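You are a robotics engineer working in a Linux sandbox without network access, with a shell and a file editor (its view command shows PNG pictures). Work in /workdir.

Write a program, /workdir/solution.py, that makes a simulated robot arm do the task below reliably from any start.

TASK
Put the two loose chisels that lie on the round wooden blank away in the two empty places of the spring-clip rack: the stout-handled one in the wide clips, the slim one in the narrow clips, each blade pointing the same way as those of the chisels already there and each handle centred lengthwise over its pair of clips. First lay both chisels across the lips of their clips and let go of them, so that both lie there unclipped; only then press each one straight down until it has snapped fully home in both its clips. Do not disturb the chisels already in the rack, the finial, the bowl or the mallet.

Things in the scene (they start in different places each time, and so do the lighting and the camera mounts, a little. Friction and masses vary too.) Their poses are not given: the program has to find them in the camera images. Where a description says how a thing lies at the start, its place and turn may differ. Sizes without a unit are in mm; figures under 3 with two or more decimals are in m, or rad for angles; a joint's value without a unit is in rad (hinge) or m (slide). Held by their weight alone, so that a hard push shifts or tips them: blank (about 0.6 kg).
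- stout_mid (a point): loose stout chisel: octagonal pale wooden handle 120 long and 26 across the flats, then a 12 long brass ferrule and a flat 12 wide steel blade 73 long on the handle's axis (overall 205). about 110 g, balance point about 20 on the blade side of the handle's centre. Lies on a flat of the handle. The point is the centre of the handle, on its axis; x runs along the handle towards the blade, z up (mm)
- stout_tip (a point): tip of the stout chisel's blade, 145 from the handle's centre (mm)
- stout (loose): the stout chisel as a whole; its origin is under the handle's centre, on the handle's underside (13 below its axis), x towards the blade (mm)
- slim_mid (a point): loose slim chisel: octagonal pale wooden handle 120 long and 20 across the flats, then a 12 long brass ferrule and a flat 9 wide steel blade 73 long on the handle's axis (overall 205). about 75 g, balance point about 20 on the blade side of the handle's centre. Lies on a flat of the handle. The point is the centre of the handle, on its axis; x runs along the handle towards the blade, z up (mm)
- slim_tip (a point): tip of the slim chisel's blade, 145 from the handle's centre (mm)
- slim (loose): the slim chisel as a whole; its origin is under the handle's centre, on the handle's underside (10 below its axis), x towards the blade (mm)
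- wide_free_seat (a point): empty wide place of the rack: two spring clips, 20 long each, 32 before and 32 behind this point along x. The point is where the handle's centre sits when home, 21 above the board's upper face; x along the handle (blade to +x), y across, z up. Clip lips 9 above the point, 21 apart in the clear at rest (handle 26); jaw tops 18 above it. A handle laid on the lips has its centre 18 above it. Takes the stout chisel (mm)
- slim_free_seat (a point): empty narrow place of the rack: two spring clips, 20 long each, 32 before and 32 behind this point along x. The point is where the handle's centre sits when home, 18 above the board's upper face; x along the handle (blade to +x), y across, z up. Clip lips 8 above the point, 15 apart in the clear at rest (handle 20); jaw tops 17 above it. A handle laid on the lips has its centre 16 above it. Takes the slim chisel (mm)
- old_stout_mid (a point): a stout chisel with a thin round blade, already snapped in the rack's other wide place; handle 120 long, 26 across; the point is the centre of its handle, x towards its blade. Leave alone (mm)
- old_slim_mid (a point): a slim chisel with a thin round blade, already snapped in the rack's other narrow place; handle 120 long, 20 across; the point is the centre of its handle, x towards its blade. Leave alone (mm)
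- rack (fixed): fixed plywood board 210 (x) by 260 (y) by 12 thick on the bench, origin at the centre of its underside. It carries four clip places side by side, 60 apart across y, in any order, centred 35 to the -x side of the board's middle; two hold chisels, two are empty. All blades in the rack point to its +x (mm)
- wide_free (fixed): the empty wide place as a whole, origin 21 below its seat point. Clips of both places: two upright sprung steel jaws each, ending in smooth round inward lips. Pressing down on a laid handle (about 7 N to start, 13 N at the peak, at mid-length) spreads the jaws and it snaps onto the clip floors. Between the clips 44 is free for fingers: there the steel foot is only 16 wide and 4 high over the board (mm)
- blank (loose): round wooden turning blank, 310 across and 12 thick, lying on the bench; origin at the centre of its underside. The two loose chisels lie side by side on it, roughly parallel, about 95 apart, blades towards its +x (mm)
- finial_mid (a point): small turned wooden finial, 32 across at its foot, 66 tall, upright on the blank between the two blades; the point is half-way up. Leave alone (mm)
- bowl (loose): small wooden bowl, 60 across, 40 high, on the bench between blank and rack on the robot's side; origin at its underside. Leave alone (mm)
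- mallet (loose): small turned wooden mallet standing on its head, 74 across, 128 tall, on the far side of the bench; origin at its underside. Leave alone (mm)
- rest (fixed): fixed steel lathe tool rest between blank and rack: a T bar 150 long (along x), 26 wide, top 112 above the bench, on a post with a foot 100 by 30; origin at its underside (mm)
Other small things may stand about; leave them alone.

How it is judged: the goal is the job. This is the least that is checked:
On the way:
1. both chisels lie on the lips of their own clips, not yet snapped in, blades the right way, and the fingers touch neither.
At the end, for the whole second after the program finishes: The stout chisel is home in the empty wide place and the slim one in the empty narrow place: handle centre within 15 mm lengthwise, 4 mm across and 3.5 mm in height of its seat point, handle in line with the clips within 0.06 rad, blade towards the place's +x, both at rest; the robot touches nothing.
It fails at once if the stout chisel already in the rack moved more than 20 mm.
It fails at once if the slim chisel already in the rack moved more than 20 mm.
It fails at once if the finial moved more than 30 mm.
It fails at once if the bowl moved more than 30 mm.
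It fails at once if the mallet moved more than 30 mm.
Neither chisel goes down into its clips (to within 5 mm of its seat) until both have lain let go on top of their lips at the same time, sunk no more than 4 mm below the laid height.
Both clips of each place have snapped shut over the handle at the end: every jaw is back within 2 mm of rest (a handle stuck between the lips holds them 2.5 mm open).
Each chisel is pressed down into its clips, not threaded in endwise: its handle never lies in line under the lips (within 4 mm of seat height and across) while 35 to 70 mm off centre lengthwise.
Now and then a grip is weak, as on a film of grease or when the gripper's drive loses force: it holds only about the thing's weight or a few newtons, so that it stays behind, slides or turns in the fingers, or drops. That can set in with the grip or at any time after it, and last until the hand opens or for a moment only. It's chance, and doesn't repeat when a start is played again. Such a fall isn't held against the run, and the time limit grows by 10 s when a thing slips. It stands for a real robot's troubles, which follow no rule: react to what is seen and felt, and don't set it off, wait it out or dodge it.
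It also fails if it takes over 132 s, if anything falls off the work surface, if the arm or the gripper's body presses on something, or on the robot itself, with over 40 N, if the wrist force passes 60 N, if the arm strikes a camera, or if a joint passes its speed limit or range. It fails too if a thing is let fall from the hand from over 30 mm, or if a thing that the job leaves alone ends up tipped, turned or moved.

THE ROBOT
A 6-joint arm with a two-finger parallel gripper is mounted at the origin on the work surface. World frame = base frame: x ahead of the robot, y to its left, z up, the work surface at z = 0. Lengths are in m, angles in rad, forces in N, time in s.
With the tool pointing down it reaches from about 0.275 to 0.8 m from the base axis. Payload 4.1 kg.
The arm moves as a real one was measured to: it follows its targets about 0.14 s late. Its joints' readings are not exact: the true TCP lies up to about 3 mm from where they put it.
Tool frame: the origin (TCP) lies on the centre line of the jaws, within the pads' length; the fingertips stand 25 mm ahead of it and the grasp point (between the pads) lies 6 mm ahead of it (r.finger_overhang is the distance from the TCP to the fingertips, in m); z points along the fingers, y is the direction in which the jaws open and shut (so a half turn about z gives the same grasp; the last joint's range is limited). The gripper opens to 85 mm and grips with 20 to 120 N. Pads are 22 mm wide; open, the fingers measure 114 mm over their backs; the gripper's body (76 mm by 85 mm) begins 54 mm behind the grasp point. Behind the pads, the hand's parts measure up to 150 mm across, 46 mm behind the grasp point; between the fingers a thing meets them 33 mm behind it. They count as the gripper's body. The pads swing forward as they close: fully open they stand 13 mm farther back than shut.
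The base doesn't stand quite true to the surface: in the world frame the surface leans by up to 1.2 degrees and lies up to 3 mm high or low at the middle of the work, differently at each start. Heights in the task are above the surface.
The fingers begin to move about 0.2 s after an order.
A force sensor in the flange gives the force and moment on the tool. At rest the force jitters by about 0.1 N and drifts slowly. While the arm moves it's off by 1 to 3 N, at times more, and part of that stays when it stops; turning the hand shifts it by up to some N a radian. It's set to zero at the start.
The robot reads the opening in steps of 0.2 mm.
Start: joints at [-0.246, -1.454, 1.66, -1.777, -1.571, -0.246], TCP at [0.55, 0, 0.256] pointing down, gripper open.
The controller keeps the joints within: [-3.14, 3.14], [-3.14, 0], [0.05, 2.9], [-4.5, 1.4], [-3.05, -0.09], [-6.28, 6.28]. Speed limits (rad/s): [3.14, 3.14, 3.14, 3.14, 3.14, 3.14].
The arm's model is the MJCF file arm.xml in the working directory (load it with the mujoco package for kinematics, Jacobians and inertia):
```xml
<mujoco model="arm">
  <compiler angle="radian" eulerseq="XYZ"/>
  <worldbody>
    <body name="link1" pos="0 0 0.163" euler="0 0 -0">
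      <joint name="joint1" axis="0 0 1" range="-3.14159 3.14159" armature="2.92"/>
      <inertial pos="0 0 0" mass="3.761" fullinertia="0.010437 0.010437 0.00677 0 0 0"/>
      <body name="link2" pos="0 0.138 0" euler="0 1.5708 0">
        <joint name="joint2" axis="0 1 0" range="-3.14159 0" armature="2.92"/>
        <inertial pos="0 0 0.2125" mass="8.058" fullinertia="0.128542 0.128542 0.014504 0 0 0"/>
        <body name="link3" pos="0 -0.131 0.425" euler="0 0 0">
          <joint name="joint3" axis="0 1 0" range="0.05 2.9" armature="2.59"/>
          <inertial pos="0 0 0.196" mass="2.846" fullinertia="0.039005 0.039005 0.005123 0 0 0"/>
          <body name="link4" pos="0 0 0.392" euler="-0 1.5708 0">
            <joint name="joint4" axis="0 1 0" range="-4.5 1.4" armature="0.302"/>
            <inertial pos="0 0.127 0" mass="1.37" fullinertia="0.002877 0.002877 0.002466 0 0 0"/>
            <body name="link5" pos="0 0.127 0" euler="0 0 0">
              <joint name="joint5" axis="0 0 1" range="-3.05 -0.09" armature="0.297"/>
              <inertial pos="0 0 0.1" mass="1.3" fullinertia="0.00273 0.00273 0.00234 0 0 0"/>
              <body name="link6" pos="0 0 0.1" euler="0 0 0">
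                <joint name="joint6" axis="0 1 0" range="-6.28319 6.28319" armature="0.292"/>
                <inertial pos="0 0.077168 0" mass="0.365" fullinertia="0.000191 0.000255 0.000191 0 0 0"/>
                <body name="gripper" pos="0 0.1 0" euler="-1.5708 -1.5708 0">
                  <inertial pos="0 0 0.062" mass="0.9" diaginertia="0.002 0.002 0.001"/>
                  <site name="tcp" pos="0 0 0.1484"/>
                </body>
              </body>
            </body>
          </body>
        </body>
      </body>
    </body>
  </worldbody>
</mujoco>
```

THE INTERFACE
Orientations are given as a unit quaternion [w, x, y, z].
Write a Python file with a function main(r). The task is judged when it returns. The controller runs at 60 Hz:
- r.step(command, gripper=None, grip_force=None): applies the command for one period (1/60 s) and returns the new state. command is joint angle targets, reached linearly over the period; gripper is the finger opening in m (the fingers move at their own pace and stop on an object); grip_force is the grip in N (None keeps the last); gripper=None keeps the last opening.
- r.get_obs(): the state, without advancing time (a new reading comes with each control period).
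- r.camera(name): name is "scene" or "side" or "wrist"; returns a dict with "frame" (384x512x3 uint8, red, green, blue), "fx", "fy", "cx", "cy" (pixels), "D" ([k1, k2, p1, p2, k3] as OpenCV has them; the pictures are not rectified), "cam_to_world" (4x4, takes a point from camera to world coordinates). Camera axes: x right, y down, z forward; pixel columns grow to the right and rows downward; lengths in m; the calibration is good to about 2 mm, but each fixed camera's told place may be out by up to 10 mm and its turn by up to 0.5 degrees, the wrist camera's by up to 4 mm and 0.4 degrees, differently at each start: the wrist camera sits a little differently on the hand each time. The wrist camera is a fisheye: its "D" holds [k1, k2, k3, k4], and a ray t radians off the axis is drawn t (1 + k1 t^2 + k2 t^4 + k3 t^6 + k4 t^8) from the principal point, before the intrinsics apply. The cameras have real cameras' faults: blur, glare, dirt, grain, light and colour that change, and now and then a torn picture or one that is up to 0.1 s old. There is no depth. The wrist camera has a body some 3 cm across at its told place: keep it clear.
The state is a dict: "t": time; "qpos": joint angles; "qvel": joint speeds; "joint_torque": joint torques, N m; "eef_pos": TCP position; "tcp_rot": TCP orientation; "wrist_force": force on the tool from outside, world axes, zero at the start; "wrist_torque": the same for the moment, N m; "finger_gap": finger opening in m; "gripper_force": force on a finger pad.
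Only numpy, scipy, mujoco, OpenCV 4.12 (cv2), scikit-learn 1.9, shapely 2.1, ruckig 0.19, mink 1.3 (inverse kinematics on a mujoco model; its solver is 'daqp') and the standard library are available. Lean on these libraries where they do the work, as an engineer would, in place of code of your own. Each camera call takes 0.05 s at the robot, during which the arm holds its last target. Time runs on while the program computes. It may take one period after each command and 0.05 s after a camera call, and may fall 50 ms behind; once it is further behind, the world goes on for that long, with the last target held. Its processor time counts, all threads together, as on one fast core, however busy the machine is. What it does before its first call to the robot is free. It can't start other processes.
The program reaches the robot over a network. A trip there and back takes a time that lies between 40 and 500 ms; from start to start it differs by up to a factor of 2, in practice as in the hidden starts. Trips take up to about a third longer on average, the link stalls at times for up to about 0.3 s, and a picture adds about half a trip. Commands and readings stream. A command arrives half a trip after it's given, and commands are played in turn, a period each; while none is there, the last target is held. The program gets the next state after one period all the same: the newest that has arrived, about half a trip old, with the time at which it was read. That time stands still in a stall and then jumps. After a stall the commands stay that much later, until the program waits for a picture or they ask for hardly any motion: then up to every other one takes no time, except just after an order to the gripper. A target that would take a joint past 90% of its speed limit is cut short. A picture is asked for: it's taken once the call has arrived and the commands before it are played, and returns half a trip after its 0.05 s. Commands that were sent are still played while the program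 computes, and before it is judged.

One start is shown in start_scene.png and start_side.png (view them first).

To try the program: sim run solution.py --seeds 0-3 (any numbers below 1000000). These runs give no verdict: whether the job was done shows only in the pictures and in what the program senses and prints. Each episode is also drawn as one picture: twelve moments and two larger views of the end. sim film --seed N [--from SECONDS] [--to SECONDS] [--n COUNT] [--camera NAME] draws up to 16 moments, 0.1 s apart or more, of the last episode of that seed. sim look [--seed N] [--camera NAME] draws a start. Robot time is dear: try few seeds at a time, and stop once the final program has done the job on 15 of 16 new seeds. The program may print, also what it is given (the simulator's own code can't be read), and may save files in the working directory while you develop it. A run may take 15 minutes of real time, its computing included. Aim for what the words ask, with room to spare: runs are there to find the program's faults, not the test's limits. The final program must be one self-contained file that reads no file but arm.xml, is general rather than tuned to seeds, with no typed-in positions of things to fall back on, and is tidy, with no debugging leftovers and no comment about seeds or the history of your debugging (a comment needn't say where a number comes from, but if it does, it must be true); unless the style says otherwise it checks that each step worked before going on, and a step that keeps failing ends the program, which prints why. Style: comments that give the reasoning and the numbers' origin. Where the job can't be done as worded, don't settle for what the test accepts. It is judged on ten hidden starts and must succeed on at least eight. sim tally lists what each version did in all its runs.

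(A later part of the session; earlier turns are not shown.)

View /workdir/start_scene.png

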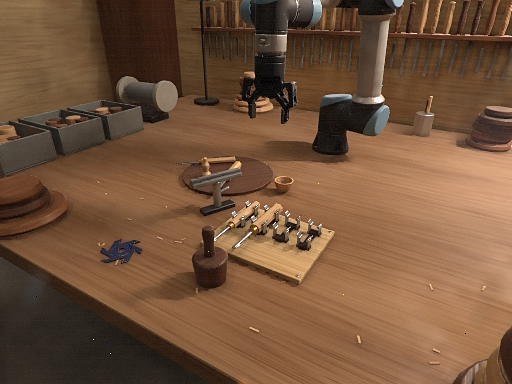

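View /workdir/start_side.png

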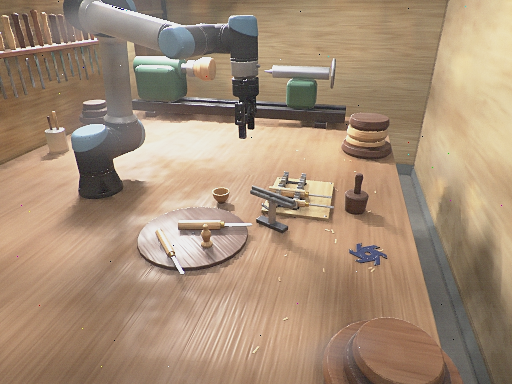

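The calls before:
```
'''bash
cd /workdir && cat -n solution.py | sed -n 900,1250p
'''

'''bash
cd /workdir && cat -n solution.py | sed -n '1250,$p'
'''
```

```text
   900	        cost = 0.008 * abs(pitch) + 0.025 * abs(roll) + 0.05 * abs(GRASP_X - x) + 0.001 * tight
   901	        if enough - cost <= best[0] or abs(pitch + tilt) > max(0.55, abs(tilt) - 0.39):
   902	            continue
   903	        # The stout handle passes with 8 mm to spare on each side, or with 4.
   904	        gap = (0.042, 0.034)[tight] if x < HANDLE_HALF else (0.028, 0.021)[tight]
   905	        # A leaning hand stands higher, as one corner of a fingertip comes down first.
   906	        corner = PAD_HALF * abs(np.sin(pitch)) + gap / 2 * abs(np.sin(roll))
   907	        below = max(0.003, (kind.width / 2 - TIP_CLEARANCE - corner) / np.cos(pitch))
   908	        hand = chisel @ pose([x, 0, 0, roll, pitch, 0]) @ shift(z=tip_reach(kind.width) - below)
   909	        room = clearance(hand, gap, obstacles)
   910	        if min(room, enough) - cost > best[0]:
   911	            best = (min(room, enough) - cost, hand, gap, room)
   912	    return best[1:]
   913	
   914	
   915	def room_beside(kind, chisel, obstacles):
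   916	    """Least distance, seen from above, between a chisel and the obstacles."""
   917	    xs = np.linspace(-HANDLE_HALF, BLADE_TIP, 21)
   918	    axis = apply(chisel, xs[:, None] * (1, 0, 0))
   919	    apart = np.linalg.norm(axis[:, None, :2] - obstacles[:, :2], axis=-1) - obstacles[:, 3]
   920	    return (apart - np.where(xs < FERRULE_END, kind.width, kind.blade)[:, None] / 2).min(initial=1)
   921	
   922	
   923	def way_out(kind, chisel, hand, gap, obstacles):
   924	    """How far a chisel must be drawn along its length before it can be lifted, as when it lies
   925	    under the rest's bar or under the flared tops of two places' jaws."""
   926	    overhead = obstacles[obstacles[:, 2] > chisel[2, 3] + 0.008]
   927	    for slide in (0, 0.04, -0.04, 0.08, -0.08, 0.12, -0.12):
   928	        path = [shift(*(u * slide * chisel[:2, 0])) for u in np.linspace(0, 1, 7)]
   929	        if (room_beside(kind, path[-1] @ chisel, overhead) > 0.003
   930	                and all(clearance(step @ hand, gap, obstacles) > -0.002 for step in path)):
   931	            return slide
   932	    return 0
   933	
   934	
   935	def grip_along(kind, held):
   936	    """Where the middle of the pads' grip lies in a held chisel's frame."""
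   937	    return apply(inv(held), (0, 0, PADS_GRIP - tip_reach(kind.width)))
   938	
   939	
   940	# ---------------------------------------------------------------------------- the job
   941	
   942	CAMERA_AHEAD, CAMERA_ASIDE = 0.072, -0.012     # the wrist camera, in the hand's frame
   943	TRAVEL = 0.172      # TCP over the bench, so that a held chisel clears the mallet (128 tall)
   944	OVER_RACK = 0.135   # TCP over the bench, so that open fingers clear the tool rest
   945	GRIP_FORCE = 70
   946	SQUEEZE = 0.002     # at that force the opening reads this much less than the handle's width
   947	ATTEMPTS = 5
   948	
   949	
   950	@dataclass(eq=False)
   951	class Chisel:
   952	    """A loose chisel as last seen.  Its kind is a guess until the fingers have measured it."""
   953	    kind: Kind
   954	    pose: np.ndarray
   955	    score: float            # near 3 for a clear sighting
   956	    on_blank: bool = False  # still where it started, so its height is well known
   957	
   958	
   959	def overlap(a, b):
   960	    """Whether two sightings claim the same piece of the bench."""
   961	    a, b = (LineString(apply(c.pose, [(-HANDLE_HALF, 0, 0), (BLADE_TIP, 0, 0)])[:, :2]) for c in (a, b))
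   962	    return a.distance(b) < 0.008
   963	
   964	
   965	def settle_on(views, kind, T, contrast):
   966	    """Fit a chisel of unknown height and slant where a scan has found it, and score it."""
   967	    p, share = fit_chisel(views, kind, T, (0.01, 0.01, 0.01, 0.001, 0.05, 0.05), STRAY)
   968	    T = T @ pose(p)
   969	    return Chisel(kind, T, share / 2 + contrast + 2 * likeness(views, kind, T))
   970	
   971	
   972	def fit_anywhere(views, kind, T, bench):
   973	    """The chisel that the first view shows at T, with its height and slant from all views."""
   974	    # Its ferrule and its tip may each lie anywhere along the first view's lines of sight.
   975	    ends = apply(T, [(FERRULE_END, 0, 0), (BLADE_TIP, 0, 0)])
   976	    tries = []
   977	    for height, rise in product(np.arange(0.008, 0.1, 0.006), span(0.03, 0.01)):
   978	        ferrule, tip = along_sight(views[0], ends, bench + np.array([[height], [height + rise]]))
   979	        dx, dy, dz = tip - ferrule
   980	        guess = pose([*ferrule, 0, -np.arctan2(dz, np.hypot(dx, dy)), np.arctan2(dy, dx)])
   981	        tries.append(scan_chisel(views, kind, guess @ shift(-FERRULE_END), STRAY,
   982	                                 {0: span(0.002, 0.002)}))
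   983	    fits = []
   984	    for T, _ in sorted(tries, key=lambda t: -t[1])[:4]:
   985	        T, contrast = scan_chisel(views, kind, T, STRAY, {1: span(0.004, 0.001), 5: span(0.04, 0.01)},
   986	                                  {0: span(0.012, 0.002), 2: span(0.006, 0.002)})
   987	        fits.append(settle_on(views, kind, T, contrast))
   988	    return max(fits, key=lambda chisel: chisel.score)
   989	
   990	
   991	def fit_in_hand(view, kind, held):
   992	    """A held chisel's pose in the hand, and whether that differs from `held`.  Between the
   993	    pads it can only slide lengthwise, which moves its ferrule in the picture, and turn about
   994	    the grip, which moves its tip."""
   995	    grip = grip_along(kind, held)[0]
   996	
   997	    def best(slides, turns):
   998	        tries = []
   999	        for turn in turns:
  1000	            T = view.hand @ held @ pose([grip, 0, 0, 0, turn, 0]) @ shift(-grip)
  1001	            tries.append(scan_chisel([view], kind, T, UPRIGHT, {0: slides, 5: span(0.012, 0.012)}))
  1002	        T, contrast = max(tries, key=lambda t: t[1])
  1003	        seen = unpose(inv(view.hand) @ T)
  1004	        seen[[1, 3, 5]] = 0
  1005	        return pose(seen), contrast
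  1006	
  1007	    kept, contrast = best(span(0.003, 0.0005), span(0.05, 0.025))
  1008	    turned, better = best(span(0.03, 0.002), np.arange(-0.4, 1.0, 0.04))
  1009	    if better > contrast + 0.03 and brassiness([view], kind, view.hand @ turned) > 0.4:
  1010	        return turned, True
  1011	    return held @ shift((inv(held) @ kept)[0, 3]), False
  1012	
  1013	
  1014	class Mishap(Exception):
  1015	    """A chisel is not where it was meant to be; `near` is where to look for it."""
  1016	
  1017	    def __init__(self, what, near):
  1018	        super().__init__(what)
  1019	        self.near = near
  1020	
  1021	
  1022	class Job:
  1023	    def __init__(self, robot):
  1024	        self.arm = Arm(robot)
  1025	        self.mount = np.zeros(6)    # error of the camera's told pose, in the camera's frame
  1026	        self.rack = self.blank = self.rest = self.finial = None
  1027	        self.place = {}             # kind: y of its empty place
  1028	        self.gripped = 0.0          # the opening at which the fingers last stopped
  1029	        self.loose = []
  1030	        self.racked = set()         # kinds that lie on or in their clips
  1031	
  1032	    def say(self, text):
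  1033	        print(f"{self.arm.state['t']:5.1f} s  {text}")
  1034	
  1035	    def bench(self, xy):
  1036	        """Height of the bench, which leans as the rack does."""
  1037	        T = pose(self.rack)
  1038	        return T[2, 3] - (np.asarray(xy[:2]) - T[:2, 3]) @ T[:2, 2] / T[2, 2]
  1039	
  1040	    def seat(self, kind, height):
  1041	        """Pose of a chisel centred over its place, at a height in the rack's frame."""
  1042	        return pose(self.rack) @ shift(PLACE_X, self.place[kind], height)
  1043	
  1044	    def rise(self, height):
  1045	        """Straight up, until the TCP is `height` over the bench."""
  1046	        z = self.bench(self.arm.target) + height
  1047	        if z > self.arm.target[2] + 0.001:
  1048	            self.arm.move_to_height(z)
  1049	
  1050	    def look(self):
  1051	        view = self.arm.look()
  1052	        view.camera = view.told @ pose(self.mount)
  1053	        return view
  1054	
  1055	    def look_from(self, point, yaw, height):
  1056	        """A picture with open fingers, the camera above `point`, the TCP `height` over the bench."""
  1057	        hand = pose([*point[:2], 0, 0, 0, yaw]) @ shift(-CAMERA_AHEAD, -CAMERA_ASIDE)
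  1058	        reach = np.linalg.norm(hand[:2, 3])
  1059	        hand[:2, 3] *= np.clip(reach, 0.32, 0.77) / reach
  1060	        hand[2, 3] = self.bench(hand[:2, 3]) + height
  1061	        self.rise(height)
  1062	        self.arm.order_fingers(FULL_OPEN)
  1063	        self.arm.move(hand)
  1064	        return self.look()
  1065	
  1066	    # -- finding things
  1067	
  1068	    def survey_rack(self):
  1069	        """Find the rack, calibrate the camera on it and tell its two empty places apart."""
  1070	        # Drawn back from its start, the hand hides none of the bench.
  1071	        self.arm.move(shift(-0.12, 0, 0.02) @ self.arm.hand)
  1072	        views = [self.look()]
  1073	        for _ in range(3):
  1074	            self.rack = rough = search_rack(views)
  1075	            views.append(self.look_from(apply(pose(rough), (-0.02, 0, 0)), rough[5], TRAVEL))
  1076	            rough, _ = scan(views, np.eye(4), board_outline(np.zeros(3)), rough,
  1077	                            {0: span(0.03, 0.003), 5: span(0.08, 0.02)},
  1078	                            {1: span(0.04, 0.003), 5: span(0.04, 0.02)},
  1079	                            {0: span(0.012, 0.003), 1: span(0.012, 0.003), 5: span(0.02, 0.01)})
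  1080	            self.rack, self.mount, share = fit_rack(views, rough, np.zeros(6))
  1081	            if share > 0.6:
  1082	                break
  1083	        else:
  1084	            raise Failure("cannot find the rack")
  1085	        free = sorted(empty_places(views[-1:], self.rack))
  1086	        for spread in (0.6, 0.2):
  1087	            for y, turn in zip(free, (-spread, spread)):
  1088	                point = apply(pose(self.rack), (PLACE_X, y, 0))
  1089	                views.append(self.look_from(point, self.rack[5] + turn, 0.09))
  1090	            self.rack, self.mount, share = fit_rack(views, self.rack, self.mount, free)
  1091	            evidence = [wide_evidence(views[1:], self.rack, y) for y in free]
  1092	            if share > 0.6 and abs(evidence[0] - evidence[1]) > 0.25:
  1093	                break
  1094	        else:
  1095	            raise Failure("cannot tell the wide place from the narrow one")
  1096	        self.place = {STOUT: free[np.argmax(evidence)], SLIM: free[np.argmin(evidence)]}
  1097	        self.say(f"rack at {self.rack[:2].round(3)}, outline {share:.0%} matched; wide place "
  1098	                 f"{self.place[STOUT]:+.2f}, narrow {self.place[SLIM]:+.2f} "
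  1099	                 f"(margin {abs(evidence[0] - evidence[1]):.2f})")
  1100	        return views
  1101	
  1102	    def survey_blank(self, earlier):
  1103	        """Find the blank, the two chisels on it, the finial and the tool rest."""
  1104	        views, centre = [], search_blank(earlier[:2], self.rack)
  1105	        # In haze even true sightings score low, so less is asked once several views agree.
  1106	        for turn, enough in ((0, 2.2), (0.8, 2.1), (-0.8, 2.0), (1.6, 1.9)):
  1107	            aim = centre
  1108	            views.append(self.look_from(aim, turn, TRAVEL))
  1109	            centre = search_blank(earlier[:2] + views, self.rack)
  1110	            if np.linalg.norm(centre - aim) > 0.04:     # the hand may hide part of it
  1111	                continue
  1112	            self.blank, share = fit_blank(views, self.rack, centre)
  1113	            roughs = search_chisels(views[-1], centre, 0.26, self.blank[2, 3] + 0.024, 6)
  1114	            found = [self.fit_on_blank(views, pose(rough)) for rough in roughs
  1115	                     if np.linalg.norm(rough[:2] - centre) < BLANK_RADIUS]
  1116	            self.loose = []
  1117	            for chisel in sorted(found, key=lambda c: -c.score):
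  1118	                if chisel.score > enough and not any(overlap(chisel, c) for c in self.loose):
  1119	                    self.loose.append(chisel)
  1120	            del self.loose[2:]
  1121	            if share > 0.35 and len(self.loose) == 2:
  1122	                break
  1123	        else:
  1124	            raise Failure("cannot find two chisels on the blank")
  1125	        self.rest = search_rest(earlier[:2] + views, self.bench(BENCH_CENTRE))
  1126	        views.append(self.look_over(self.loose[0].pose))
  1127	        self.loose[0] = self.fit_on_blank(views, self.loose[0].pose)
  1128	        self.finial = search_finial(views, self.blank, [chisel.pose for chisel in self.loose])
  1129	        self.say(f"blank at {centre.round(3)}, rim {share:.0%} matched; chisels' scores "
  1130	                 f"{self.loose[0].score:.1f} and {self.loose[1].score:.1f}")
  1131	
  1132	    def fit_on_blank(self, views, rough, kinds=(STOUT, SLIM)):
  1133	        """The chisel that lies flat on the blank near a rough pose."""
  1134	        fits = []
  1135	        for kind in kinds:
  1136	            guess = unpose(inv(self.blank) @ rough)
  1137	            guess[2:5] = BLANK_TOP + kind.width / 2, 0, 0
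  1138	            T, contrast = scan_chisel(views, kind, self.blank @ pose(guess), ON_BLANK, *FLAT_SCAN)
  1139	            p, share = fit_chisel(views, kind, T, (0.02, 0.02, 0.0007, 0.001, 0.003, 0.1), ON_BLANK)
  1140	            T = T @ pose(p)
  1141	            fits.append(Chisel(kind, T, share + contrast + brassiness(views, kind, T), True))
  1142	        return max(fits, key=lambda chisel: chisel.score)
  1143	
  1144	    def look_over(self, T):
  1145	        """A picture along a chisel's length, with the hand turned as it will be to take it."""
  1146	        return self.look_from(apply(T, (0.04, 0, 0)), unpose(T)[5], TRAVEL - 0.012)
  1147	
  1148	    def others(self):
  1149	        """Poses of the chisels whose places are known: in the rack, or waiting on the blank."""
  1150	        old = [pose(self.rack) @ shift(PLACE_X, y, STOUT.seat)
  1151	               for y in PLACE_YS if y not in self.place.values()]
  1152	        return (old + [self.seat(kind, kind.laid) for kind in self.racked]
  1153	                + [chisel.pose for chisel in self.loose])
  1154	
  1155	    def is_another(self, view, T):
  1156	        """Whether what a view shows at T, at whatever height, is one of those chisels."""
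  1157	        for other in self.others():
  1158	            ends = along_sight(view, apply(T, [(0, 0, 0), (0.1, 0, 0)]), other[2, 3])
  1159	            ends = apply(inv(other), ends)
  1160	            if abs(ends[:, 1]).max() < 0.014 and abs(ends[:, 0].mean() - 0.05) < 0.15:
  1161	                return True
  1162	        return False
  1163	
  1164	    def best_lead(self, view, kind, spot, likely):
  1165	        """The likeliest sighting of a stray chisel in one picture, or None."""
  1166	        roughs = []
  1167	        for level in (0.018, 0.058):    # on bench or blank; on top of the clips
  1168	            for rough in search_chisels(view, spot, 0.28, self.bench(spot) + level, 6):
  1169	                for extra in (-0.007, 0.007):
  1170	                    roughs.append(pose([*along_sight(view, rough[:3], rough[2] + extra), *rough[3:]]))
  1171	        # What falls on the rack mostly rolls into a place, or into a lane between two.
  1172	        roughs += [pose(self.rack) @ shift(PLACE_X, y, z)
  1173	                   for y in span(0.12, 0.03) for z in (kind.seat - 0.005, kind.laid + 0.005)]
  1174	        scans = [scan_chisel([view], kind, T, STRAY, *FLAT_SCAN)
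  1175	                 for T in roughs + likely if not self.is_another(view, T)]
  1176	        leads = [settle_on([view], kind, T, contrast)
  1177	                 for T, contrast in sorted(scans, key=lambda s: -s[1])[:12]]
  1178	        return max((lead for lead in leads if not self.is_another(view, lead.pose)),
  1179	                   key=lambda lead: lead.score, default=None)
  1180	
  1181	    def find_again(self, kind, near, before=None):
  1182	        """Search for a chisel that has gone astray and may lie on anything, at any slant.
  1183	        `before` is its last sighting, in case it has stayed there."""
  1184	        self.rise(TRAVEL)
  1185	        yaw, likely = self.arm.target[5], [before.pose] if before else []
  1186	        if before and np.linalg.norm(near[:2] - before.pose[:2, 3]) < 0.05:
  1187	            near, yaw = apply(before.pose, (0.04, 0, 0)), unpose(before.pose)[5]
  1188	        spots = [(near, yaw), (self.rack[:3], self.rack[5]), (self.rest[:3, 3], 0),
  1189	                 (self.blank[:3, 3], 0), (near, yaw + np.pi / 2), (near, yaw - np.pi / 2)]
  1190	        for spot, yaw in spots:
  1191	            first = self.look_from(spot, yaw, TRAVEL - 0.012)
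  1192	            if before and before.on_blank:
  1193	                chisel = self.fit_on_blank([first], before.pose, [kind])
  1194	                if chisel.score > 2.05:
  1195	                    return chisel
  1196	            lead = self.best_lead(first, kind, spot, likely)
  1197	            if lead is None or lead.score < 1.7:
  1198	                continue
  1199	            # A second view, from well to one side of the first, gives its height and slant.
  1200	            aside = 0.06 if apply(inv(lead.pose), first.camera[:3, 3])[1] < 0 else -0.06
  1201	            views = [first, self.look_over(lead.pose @ shift(0, aside))]
  1202	            chisel = fit_anywhere(views, kind, lead.pose, self.bench(lead.pose[:2, 3]))
  1203	            self.say(f"{kind.name} chisel sighted at {chisel.pose[:3, 3].round(3)}, "
  1204	                     f"score {chisel.score:.1f}")
  1205	            if chisel.score > 2.1 and not self.is_another(views[1], chisel.pose):
  1206	                return self.grounded(chisel)
  1207	        raise Failure(f"cannot find the {kind.name} chisel again")
  1208	
  1209	    def grounded(self, chisel):
  1210	        """Correct a sighting for what is known: nothing lies in the bench, board or blank, and
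  1211	        a chisel that is nearly flat on one of them is flat."""
  1212	        x, y, z, _, pitch, yaw = unpose(inv(pose(self.rack)) @ chisel.pose)
  1213	        floor = chisel.kind.width / 2
  1214	        if abs(x) < BOARD_HALF[0] and abs(y) < BOARD_HALF[1]:
  1215	            floor += BOARD_TOP
  1216	        elif np.linalg.norm(chisel.pose[:2, 3] - self.blank[:2, 3]) < BLANK_RADIUS:
  1217	            floor += BLANK_TOP
  1218	        if z < floor + 0.003 and abs(pitch) < 0.08:
  1219	            pitch = 0
  1220	        chisel.pose = pose(self.rack) @ pose([x, y, max(z, floor), 0, pitch, yaw])
  1221	        return chisel
  1222	
  1223	    def obstacles(self):
  1224	        """Spheres that cover what stands near the chisels."""
  1225	        def row(T, start, end, radius):
  1226	            count = int(np.linalg.norm(np.subtract(end, start)) / radius) + 2
  1227	            return np.c_[apply(T, np.linspace(start, end, count)), np.full(count, radius)]
  1228	
  1229	        rack, finial = pose(self.rack), shift(*self.finial)
  1230	        rows = [row(finial, (0, 0, 0.008), (0, 0, 0.028), FINIAL_RADIUS),
  1231	                row(finial, (0, 0, 0.040), (0, 0, 0.055), 0.012),
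  1232	                row(self.rest, (-0.066, 0, 0.099), (0.066, 0, 0.099), 0.015),
  1233	                row(self.rest, (0, 0, 0.02), (0, 0, 0.09), 0.013),
  1234	                row(self.rest, (-0.04, 0, 0), (0.04, 0, 0), 0.016)]
  1235	        for y, end, side in product(PLACE_YS, (-1, 1), (-1, 1)):
  1236	            rows.append(row(rack @ shift(PLACE_X, y + side * 0.016, 0.045),
  1237	                            (end * (CLIP_NEAR + 0.005), 0, 0), (end * (CLIP_FAR - 0.005), 0, 0),
  1238	                            0.005))
  1239	        for T in self.others():
  1240	            rows += [row(T, (-0.05, 0, 0), (0.06, 0, 0), 0.013),
  1241	                     row(T, (0.07, 0, 0), (0.14, 0, 0), 0.006)]
  1242	        return np.concatenate(rows)
  1243	
  1244	    # -- laying
  1245	
  1246	    def reach(self, chisel, hand, gap):
  1247	        """Bring the open fingers down round a chisel."""
  1248	        arm = self.arm
  1249	        arm.order_fingers(gap)
  1250	        arm.move(shift(z=arm.target[2] - hand[2, 3]) @ hand)
```

```text
  1250	        arm.move(shift(z=arm.target[2] - hand[2, 3]) @ hand)
  1251	        arm.open_to(gap)
  1252	        # Off the blank neither its height nor its neighbours are known well: feel all the way.
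  1253	        arm.move_to_height(hand[2, 3] + 0.03)
  1254	        if chisel.on_blank:
  1255	            arm.move_to_height(hand[2, 3] + 0.004, 0.06)
  1256	        touched = arm.feel_down(hand[2, 3], 0.008, arm.settle(), 3)
  1257	        if touched is not None:
  1258	            if touched > hand[2, 3] + 0.007:
  1259	                raise Mishap("the fingers met something on the way down", chisel.pose[:3, 3])
  1260	            # They stand on what it lies on, and will swing forward as they shut.
  1261	            arm.move_to_height(touched + 0.003)
  1262	
  1263	    def emptied(self):
  1264	        """Whether the fingers have shut further than they did on what they gripped."""
  1265	        return self.arm.gap < self.gripped - 0.004
  1266	
  1267	    def check_grip(self):
  1268	        if self.emptied():
  1269	            raise Mishap("it slipped out of the fingers", self.arm.state["eef_pos"])
  1270	
  1271	    def carry(self, hand, height, speed=0.45):
  1272	        """Move the loaded hand to `hand`, but at this height; stop at once if it loses its load."""
  1273	        self.arm.move(shift(z=height - hand[2, 3]) @ hand, speed, self.emptied)
  1274	        self.check_grip()
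  1275	
  1276	    def carry_over(self, hand):
  1277	        """Carry up, and across above everything to over `hand`.  Returns the height."""
  1278	        height = max(self.bench(self.arm.target), self.bench(hand[:2, 3])) + TRAVEL
  1279	        self.carry(self.arm.hand, height)
  1280	        self.carry(hand, height)
  1281	        return height
  1282	
  1283	    def draw_out(self, chisel, slide):
  1284	        """Slide the gripped chisel lengthwise, just off whatever it lies on."""
  1285	        arm = self.arm
  1286	        zero = arm.settle()
  1287	        goal = shift(*(slide * chisel.pose[:2, 0]), 0.004) @ arm.hand
  1288	        if not arm.move(goal, 0.04, lambda: np.linalg.norm(arm.force - zero) > 15):
  1289	            arm.order_fingers(arm.gap + 0.012)
  1290	            arm.move(shift(*(arm.state["eef_pos"] - arm.target[:3])) @ arm.hand)
  1291	            arm.open_to(arm.gap + 0.012)
  1292	            raise Mishap("it is stuck", arm.target[:3])
  1293	
  1294	    def fetch(self, chisel, obstacles):
  1295	        """Move a chisel that cannot be taken by the middle of its handle to the most open part
  1296	        of the blank, holding it wherever there is room."""
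  1297	        arm, kind = self.arm, chisel.kind
  1298	        hand, gap, room = plan_grasp(kind, chisel.pose, obstacles, MID_HANDLE + ELSEWHERE)
  1299	        if room < -0.003:
  1300	            raise Failure(f"no room for the fingers round the {kind.name} chisel")
  1301	        slide = 0 if self.in_a_place(chisel) else way_out(kind, chisel.pose, hand, gap, obstacles)
  1302	        spots = [self.blank @ pose([x, y, BLANK_TOP + kind.width / 2, 0, 0, yaw]) @ shift(-0.04)
  1303	                 for x, y, yaw in product(span(0.06, 0.03), span(0.06, 0.03), span(2.6, 0.52))]
  1304	        spot = max(spots, key=lambda T: min(0.08, room_beside(kind, T, obstacles))
  1305	                   - 0.002 * abs(unpose(T)[5]))
  1306	        self.reach(chisel, hand, gap)
  1307	        self.gripped = arm.grip(GRIP_FORCE)
  1308	        if slide:
  1309	            self.draw_out(chisel, slide)
  1310	        self.carry(arm.hand, arm.target[2] + 0.022, 0.05)
  1311	        arm.settle()
  1312	        hand = spot @ inv(chisel.pose) @ hand
  1313	        self.carry_over(hand)
  1314	        self.carry(hand, hand[2, 3] + STOUT.width + 0.002, 0.2)
  1315	        touched = arm.feel_down(hand[2, 3] - 0.002, 0.008, arm.settle(), 3, 35)
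  1316	        if touched is not None:
  1317	            arm.move_to_height(touched + 0.001)
  1318	        arm.open_to(gap)
  1319	        chisel.pose, chisel.on_blank = spot, True
  1320	        raise Mishap("it was hemmed in, so it has been moved to the blank", spot[:3, 3])
  1321	
  1322	    def in_a_place(self, chisel):
  1323	        """Whether a stray chisel lies in line in one of the places.  From there it is lifted
  1324	        straight out: drawn lengthwise it would be threaded through the clips."""
  1325	        _, y, _, _, _, yaw = unpose(inv(pose(self.rack)) @ chisel.pose)
  1326	        return abs(np.sin(yaw)) < 0.1 and any(abs(y - p) < 0.008 for p in self.place.values())
  1327	
  1328	    def take(self, chisel):
  1329	        """Grip the middle of a chisel's handle.  Returns its pose in the hand."""
  1330	        arm, here, obstacles = self.arm, chisel.pose[:3, 3], self.obstacles()
  1331	        hand, gap, room = plan_grasp(chisel.kind, chisel.pose, obstacles, MID_HANDLE)
  1332	        if room < 0 or not (chisel.on_blank or self.in_a_place(chisel)
  1333	                            or way_out(chisel.kind, chisel.pose, hand, gap, obstacles) == 0):
  1334	            self.fetch(chisel, obstacles)
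  1335	        self.reach(chisel, hand, gap)
  1336	        self.gripped = arm.grip(GRIP_FORCE)
  1337	        width = self.gripped + SQUEEZE
  1338	        kind = min((STOUT, SLIM), key=lambda k: abs(k.width - width))
  1339	        if abs(width - kind.width) > 0.004 or kind in self.racked:
  1340	            arm.open_to(gap)
  1341	            raise Mishap(f"the fingers shut on {1000 * width:.0f} mm", here)
  1342	        # The pads centre and straighten it; its underside is where it was expected.
  1343	        held = unpose(inv(hand) @ chisel.pose @ shift(z=(kind.width - chisel.kind.width) / 2))
  1344	        held[[1, 3, 5]] = 0
  1345	        chisel.kind = kind
  1346	        self.say(f"holding the {kind.name} chisel ({1000 * room:.0f} mm of room)")
  1347	        return pose(held)
  1348	
  1349	    def in_hand(self, kind, held):
  1350	        """Look how the chisel sits in the hand.  Returns that pose, and whether it has moved."""
  1351	        view = self.look()
  1352	        self.check_grip()
  1353	        seen, moved = fit_in_hand(view, kind, held)
  1354	        if moved:
  1355	            change = unpose(inv(held) @ seen)
  1356	            self.say(f"it has slid {1000 * change[0]:.0f} mm and turned {change[4]:.2f} rad")
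  1357	        return seen, moved
  1358	
  1359	    def carry_and_lay(self, chisel, held):
  1360	        """From the grip to lying let go on the lips."""
  1361	        arm, kind = self.arm, chisel.kind
  1362	        start = arm.hand
  1363	
  1364	        # Try the grip just off the surface, where a fall does no harm.
  1365	        self.carry(start, start[2, 3] + 0.022, 0.1)
  1366	        held, moved = self.in_hand(kind, held)
  1367	        if moved or arm.state["gripper_force"] < 0.6 * GRIP_FORCE:
  1368	            arm.move_to_height(start[2, 3] + 0.002, 0.04)
  1369	            arm.open_to(kind.width + 0.012)
  1370	            raise Mishap("the grip is weak, so it has been put back", start[:3, 3])
  1371	        hand = self.hand_for_laying(kind, held)
  1372	        height = self.carry_over(hand)
  1373	        held, moved = self.in_hand(kind, held)
  1374	        hand = self.hand_for_laying(kind, held)
  1375	        if moved:
  1376	            self.carry(hand, height)
  1377	        self.carry(hand, hand[2, 3] + 0.03, 0.3)
  1378	        self.carry(hand, hand[2, 3] + (0.016 if moved else 0.009), 0.06)
  1379	        # 2 N is well short of the 7 N that start to spread the jaws.  It may meet the lips
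  1380	        # early if it has sagged in the fingers.
  1381	        zero = arm.settle()
  1382	        touched = (arm.feel_down(hand[2, 3] + 0.003, 0.004, zero, 2, linger=False)
  1383	                   or arm.feel_down(hand[2, 3] - 0.002, 0.002, zero, 2))
  1384	        if touched is not None:
  1385	            arm.move_to_height(touched + 0.0003)
  1386	        arm.open_to(kind.width + 0.012)
  1387	
  1388	    def hand_for_laying(self, kind, held):
  1389	        """The hand pose that lays a held chisel centred on its lips, as nearly as can be with
  1390	        the pads between the clips and the hand not far from upright."""
  1391	        seat = self.seat(kind, kind.laid)
  1392	        x, _, z = grip_along(kind, held)
  1393	        lean = np.clip(unpose(inv(held))[4], -0.6, 0.6)
  1394	        return (seat @ pose([np.clip(x, -0.009, 0.009), 0, z, 0, lean, 0])
  1395	                @ shift(z=tip_reach(kind.width) - PADS_GRIP))
  1396	
  1397	    def sits(self, view, kind, height):
  1398	        """Whether the picture shows the chisel centred over its clips at this height, and not
  1399	        at the other of the two heights that it can have there."""
  1400	        scans = {h: scan_chisel([view], kind, self.seat(kind, h), UPRIGHT, {0: span(0.012, 0.001)})
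  1401	                 for h in (kind.laid, kind.seat)}
  1402	        if max(scans, key=lambda h: scans[h][1]) != height:
  1403	            return False
  1404	        T = scans[height][0]
  1405	        p, share = fit_chisel([view], kind, T, (0.005, 0.002, 0.002, 0.001, 0.02, 0.02), UPRIGHT)
  1406	        T = T @ pose(p)
  1407	        return share > 0.55 and brassiness([view], kind, T) > 0.3 and self.in_place(kind, T, height)
  1408	
  1409	    def in_place(self, kind, T, height):
  1410	        x, y, z, _, pitch, yaw = error = unpose(inv(self.seat(kind, height)) @ T)
  1411	        if np.hypot(x, y) < 0.05:
  1412	            self.say(f"{kind.name} chisel seen {np.round(1000 * error[:3], 1)} mm, pitch "
  1413	                     f"{pitch:+.3f} and yaw {yaw:+.3f} from its place")
  1414	        # Across and in height the clips leave no choice between nearly right and far out, so
  1415	        # those limits need only exceed the picture's error.  Pressing shifts it a little.
  1416	        return (abs(x) < (0.007 if height == kind.laid else 0.012) and abs(y) < 0.0045
  1417	                and abs(z) < 0.006 and max(abs(pitch), abs(yaw)) < 0.06)
  1418	
  1419	    def look_at_rack(self, y):
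  1420	        return self.look_from(apply(pose(self.rack), (PLACE_X + 0.03, y, 0)), self.rack[5], OVER_RACK)
  1421	
  1422	    def seen_at(self, kind, height):
  1423	        """Look at a place from one side, where a chisel's height shows as a sideways shift."""
  1424	        y = self.place[kind]
  1425	        return self.sits(self.look_at_rack(y - np.sign(y) * 0.05), kind, height)
  1426	
  1427	    def not_seen_at(self, level):
  1428	        """The chisels that the camera does not find at their `level`, "laid" or "seat"."""
  1429	        view = self.look_at_rack(np.mean(list(self.place.values())))
  1430	        return [kind for kind in (STOUT, SLIM) if not self.sits(view, kind, getattr(kind, level))
  1431	                and not self.seen_at(kind, getattr(kind, level))]
  1432	
  1433	    def lay(self, chisel):
  1434	        """Get one chisel onto the lips of its clips, wherever it has to be fetched from."""
  1435	        for _ in range(ATTEMPTS):
  1436	            try:
  1437	                self.carry_and_lay(chisel, self.take(chisel))
  1438	                if self.seen_at(chisel.kind, chisel.kind.laid):
  1439	                    break
  1440	                raise Mishap("it does not lie on its lips", self.seat(chisel.kind, 0)[:3, 3])
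  1441	            except Mishap as mishap:
  1442	                self.say(f"{chisel.kind.name} chisel: {mishap}")
  1443	                chisel = self.find_again(chisel.kind, mishap.near, chisel)
  1444	                if self.in_place(chisel.kind, chisel.pose, chisel.kind.laid):
  1445	                    break
  1446	        else:
  1447	            raise Failure(f"could not lay the {chisel.kind.name} chisel in {ATTEMPTS} attempts")
  1448	        self.racked.add(chisel.kind)
  1449	        self.say(f"the {chisel.kind.name} chisel lies on its lips")
  1450	
  1451	    def lay_again(self, kind):
  1452	        self.racked.discard(kind)
  1453	        chisel = self.find_again(kind, self.seat(kind, 0)[:3, 3])
  1454	        if not self.in_place(kind, chisel.pose, kind.laid):
  1455	            self.lay(chisel)
  1456	        self.racked.add(kind)
  1457	
  1458	    # -- pressing
  1459	
  1460	    def press(self, kind):
  1461	        """Push a laid handle down at mid-length with the shut fingertips.  Returns whether it
  1462	        came to a firm stop at the height of the clip floors."""
  1463	        arm = self.arm
  1464	        top = kind.width / 2 + tip_reach(0)
  1465	        laid, home = self.seat(kind, kind.laid + top), self.seat(kind, kind.seat + top)
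  1466	        arm.order_fingers(0.0, GRIP_FORCE)
  1467	        arm.move(shift(z=0.03) @ laid)
  1468	        arm.open_to(0.0)
  1469	        arm.move(shift(z=0.004) @ laid, 0.06)
  1470	        zero = arm.settle()
  1471	        # The snap peaks at about 15 N well above the floors; after it, 18 N means the floors.
  1472	        stop = arm.feel_down(home[2, 3] + 0.005, 0.006, zero, 28, 40, linger=False)
  1473	        if stop is None:
  1474	            stop = arm.feel_down(home[2, 3] - 0.005, 0.002, zero, 18)
  1475	        arm.move(shift(z=0.03) @ laid)
  1476	        above = -0.005 if stop is None else stop - home[2, 3]
  1477	        self.say(f"{kind.name} chisel pressed; firm stop {1000 * above:+.1f} mm from home")
  1478	        return abs(above) < 0.003
  1479	
  1480	    def run(self):
  1481	        self.survey_blank(self.survey_rack())
  1482	        self.lay(self.loose.pop(0))
  1483	        # The other one is looked at afresh, in case something has knocked it.
  1484	        other, kind = self.loose.pop(), SLIM if STOUT in self.racked else STOUT
  1485	        self.lay(self.find_again(kind, other.pose[:3, 3], other))
  1486	        # Nothing is pressed until both have been seen lying let go on their lips.
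  1487	        for _ in range(ATTEMPTS):
  1488	            astray = self.not_seen_at("laid")
  1489	            if not astray:
  1490	                break
  1491	            self.lay_again(astray[0])
  1492	        else:
  1493	            raise Failure("the chisels do not stay on their lips")
  1494	        for kind in (STOUT, SLIM):
  1495	            for _ in range(3):
  1496	                if self.press(kind):
  1497	                    break
  1498	                self.lay_again(kind)
  1499	            else:
  1500	                raise Failure(f"the {kind.name} chisel does not go home")
  1501	        unseen = self.not_seen_at("seat")
  1502	        if unseen:
  1503	            raise Failure(f"the {unseen[0].name} chisel felt home, but no picture shows it there")
  1504	        self.say("both chisels are home")
  1505	
  1506	
  1507	def main(r):
  1508	    try:
  1509	        Job(r).run()
  1510	    except Failure as failure:
  1511	        print(f"Stopped: {failure}")
```

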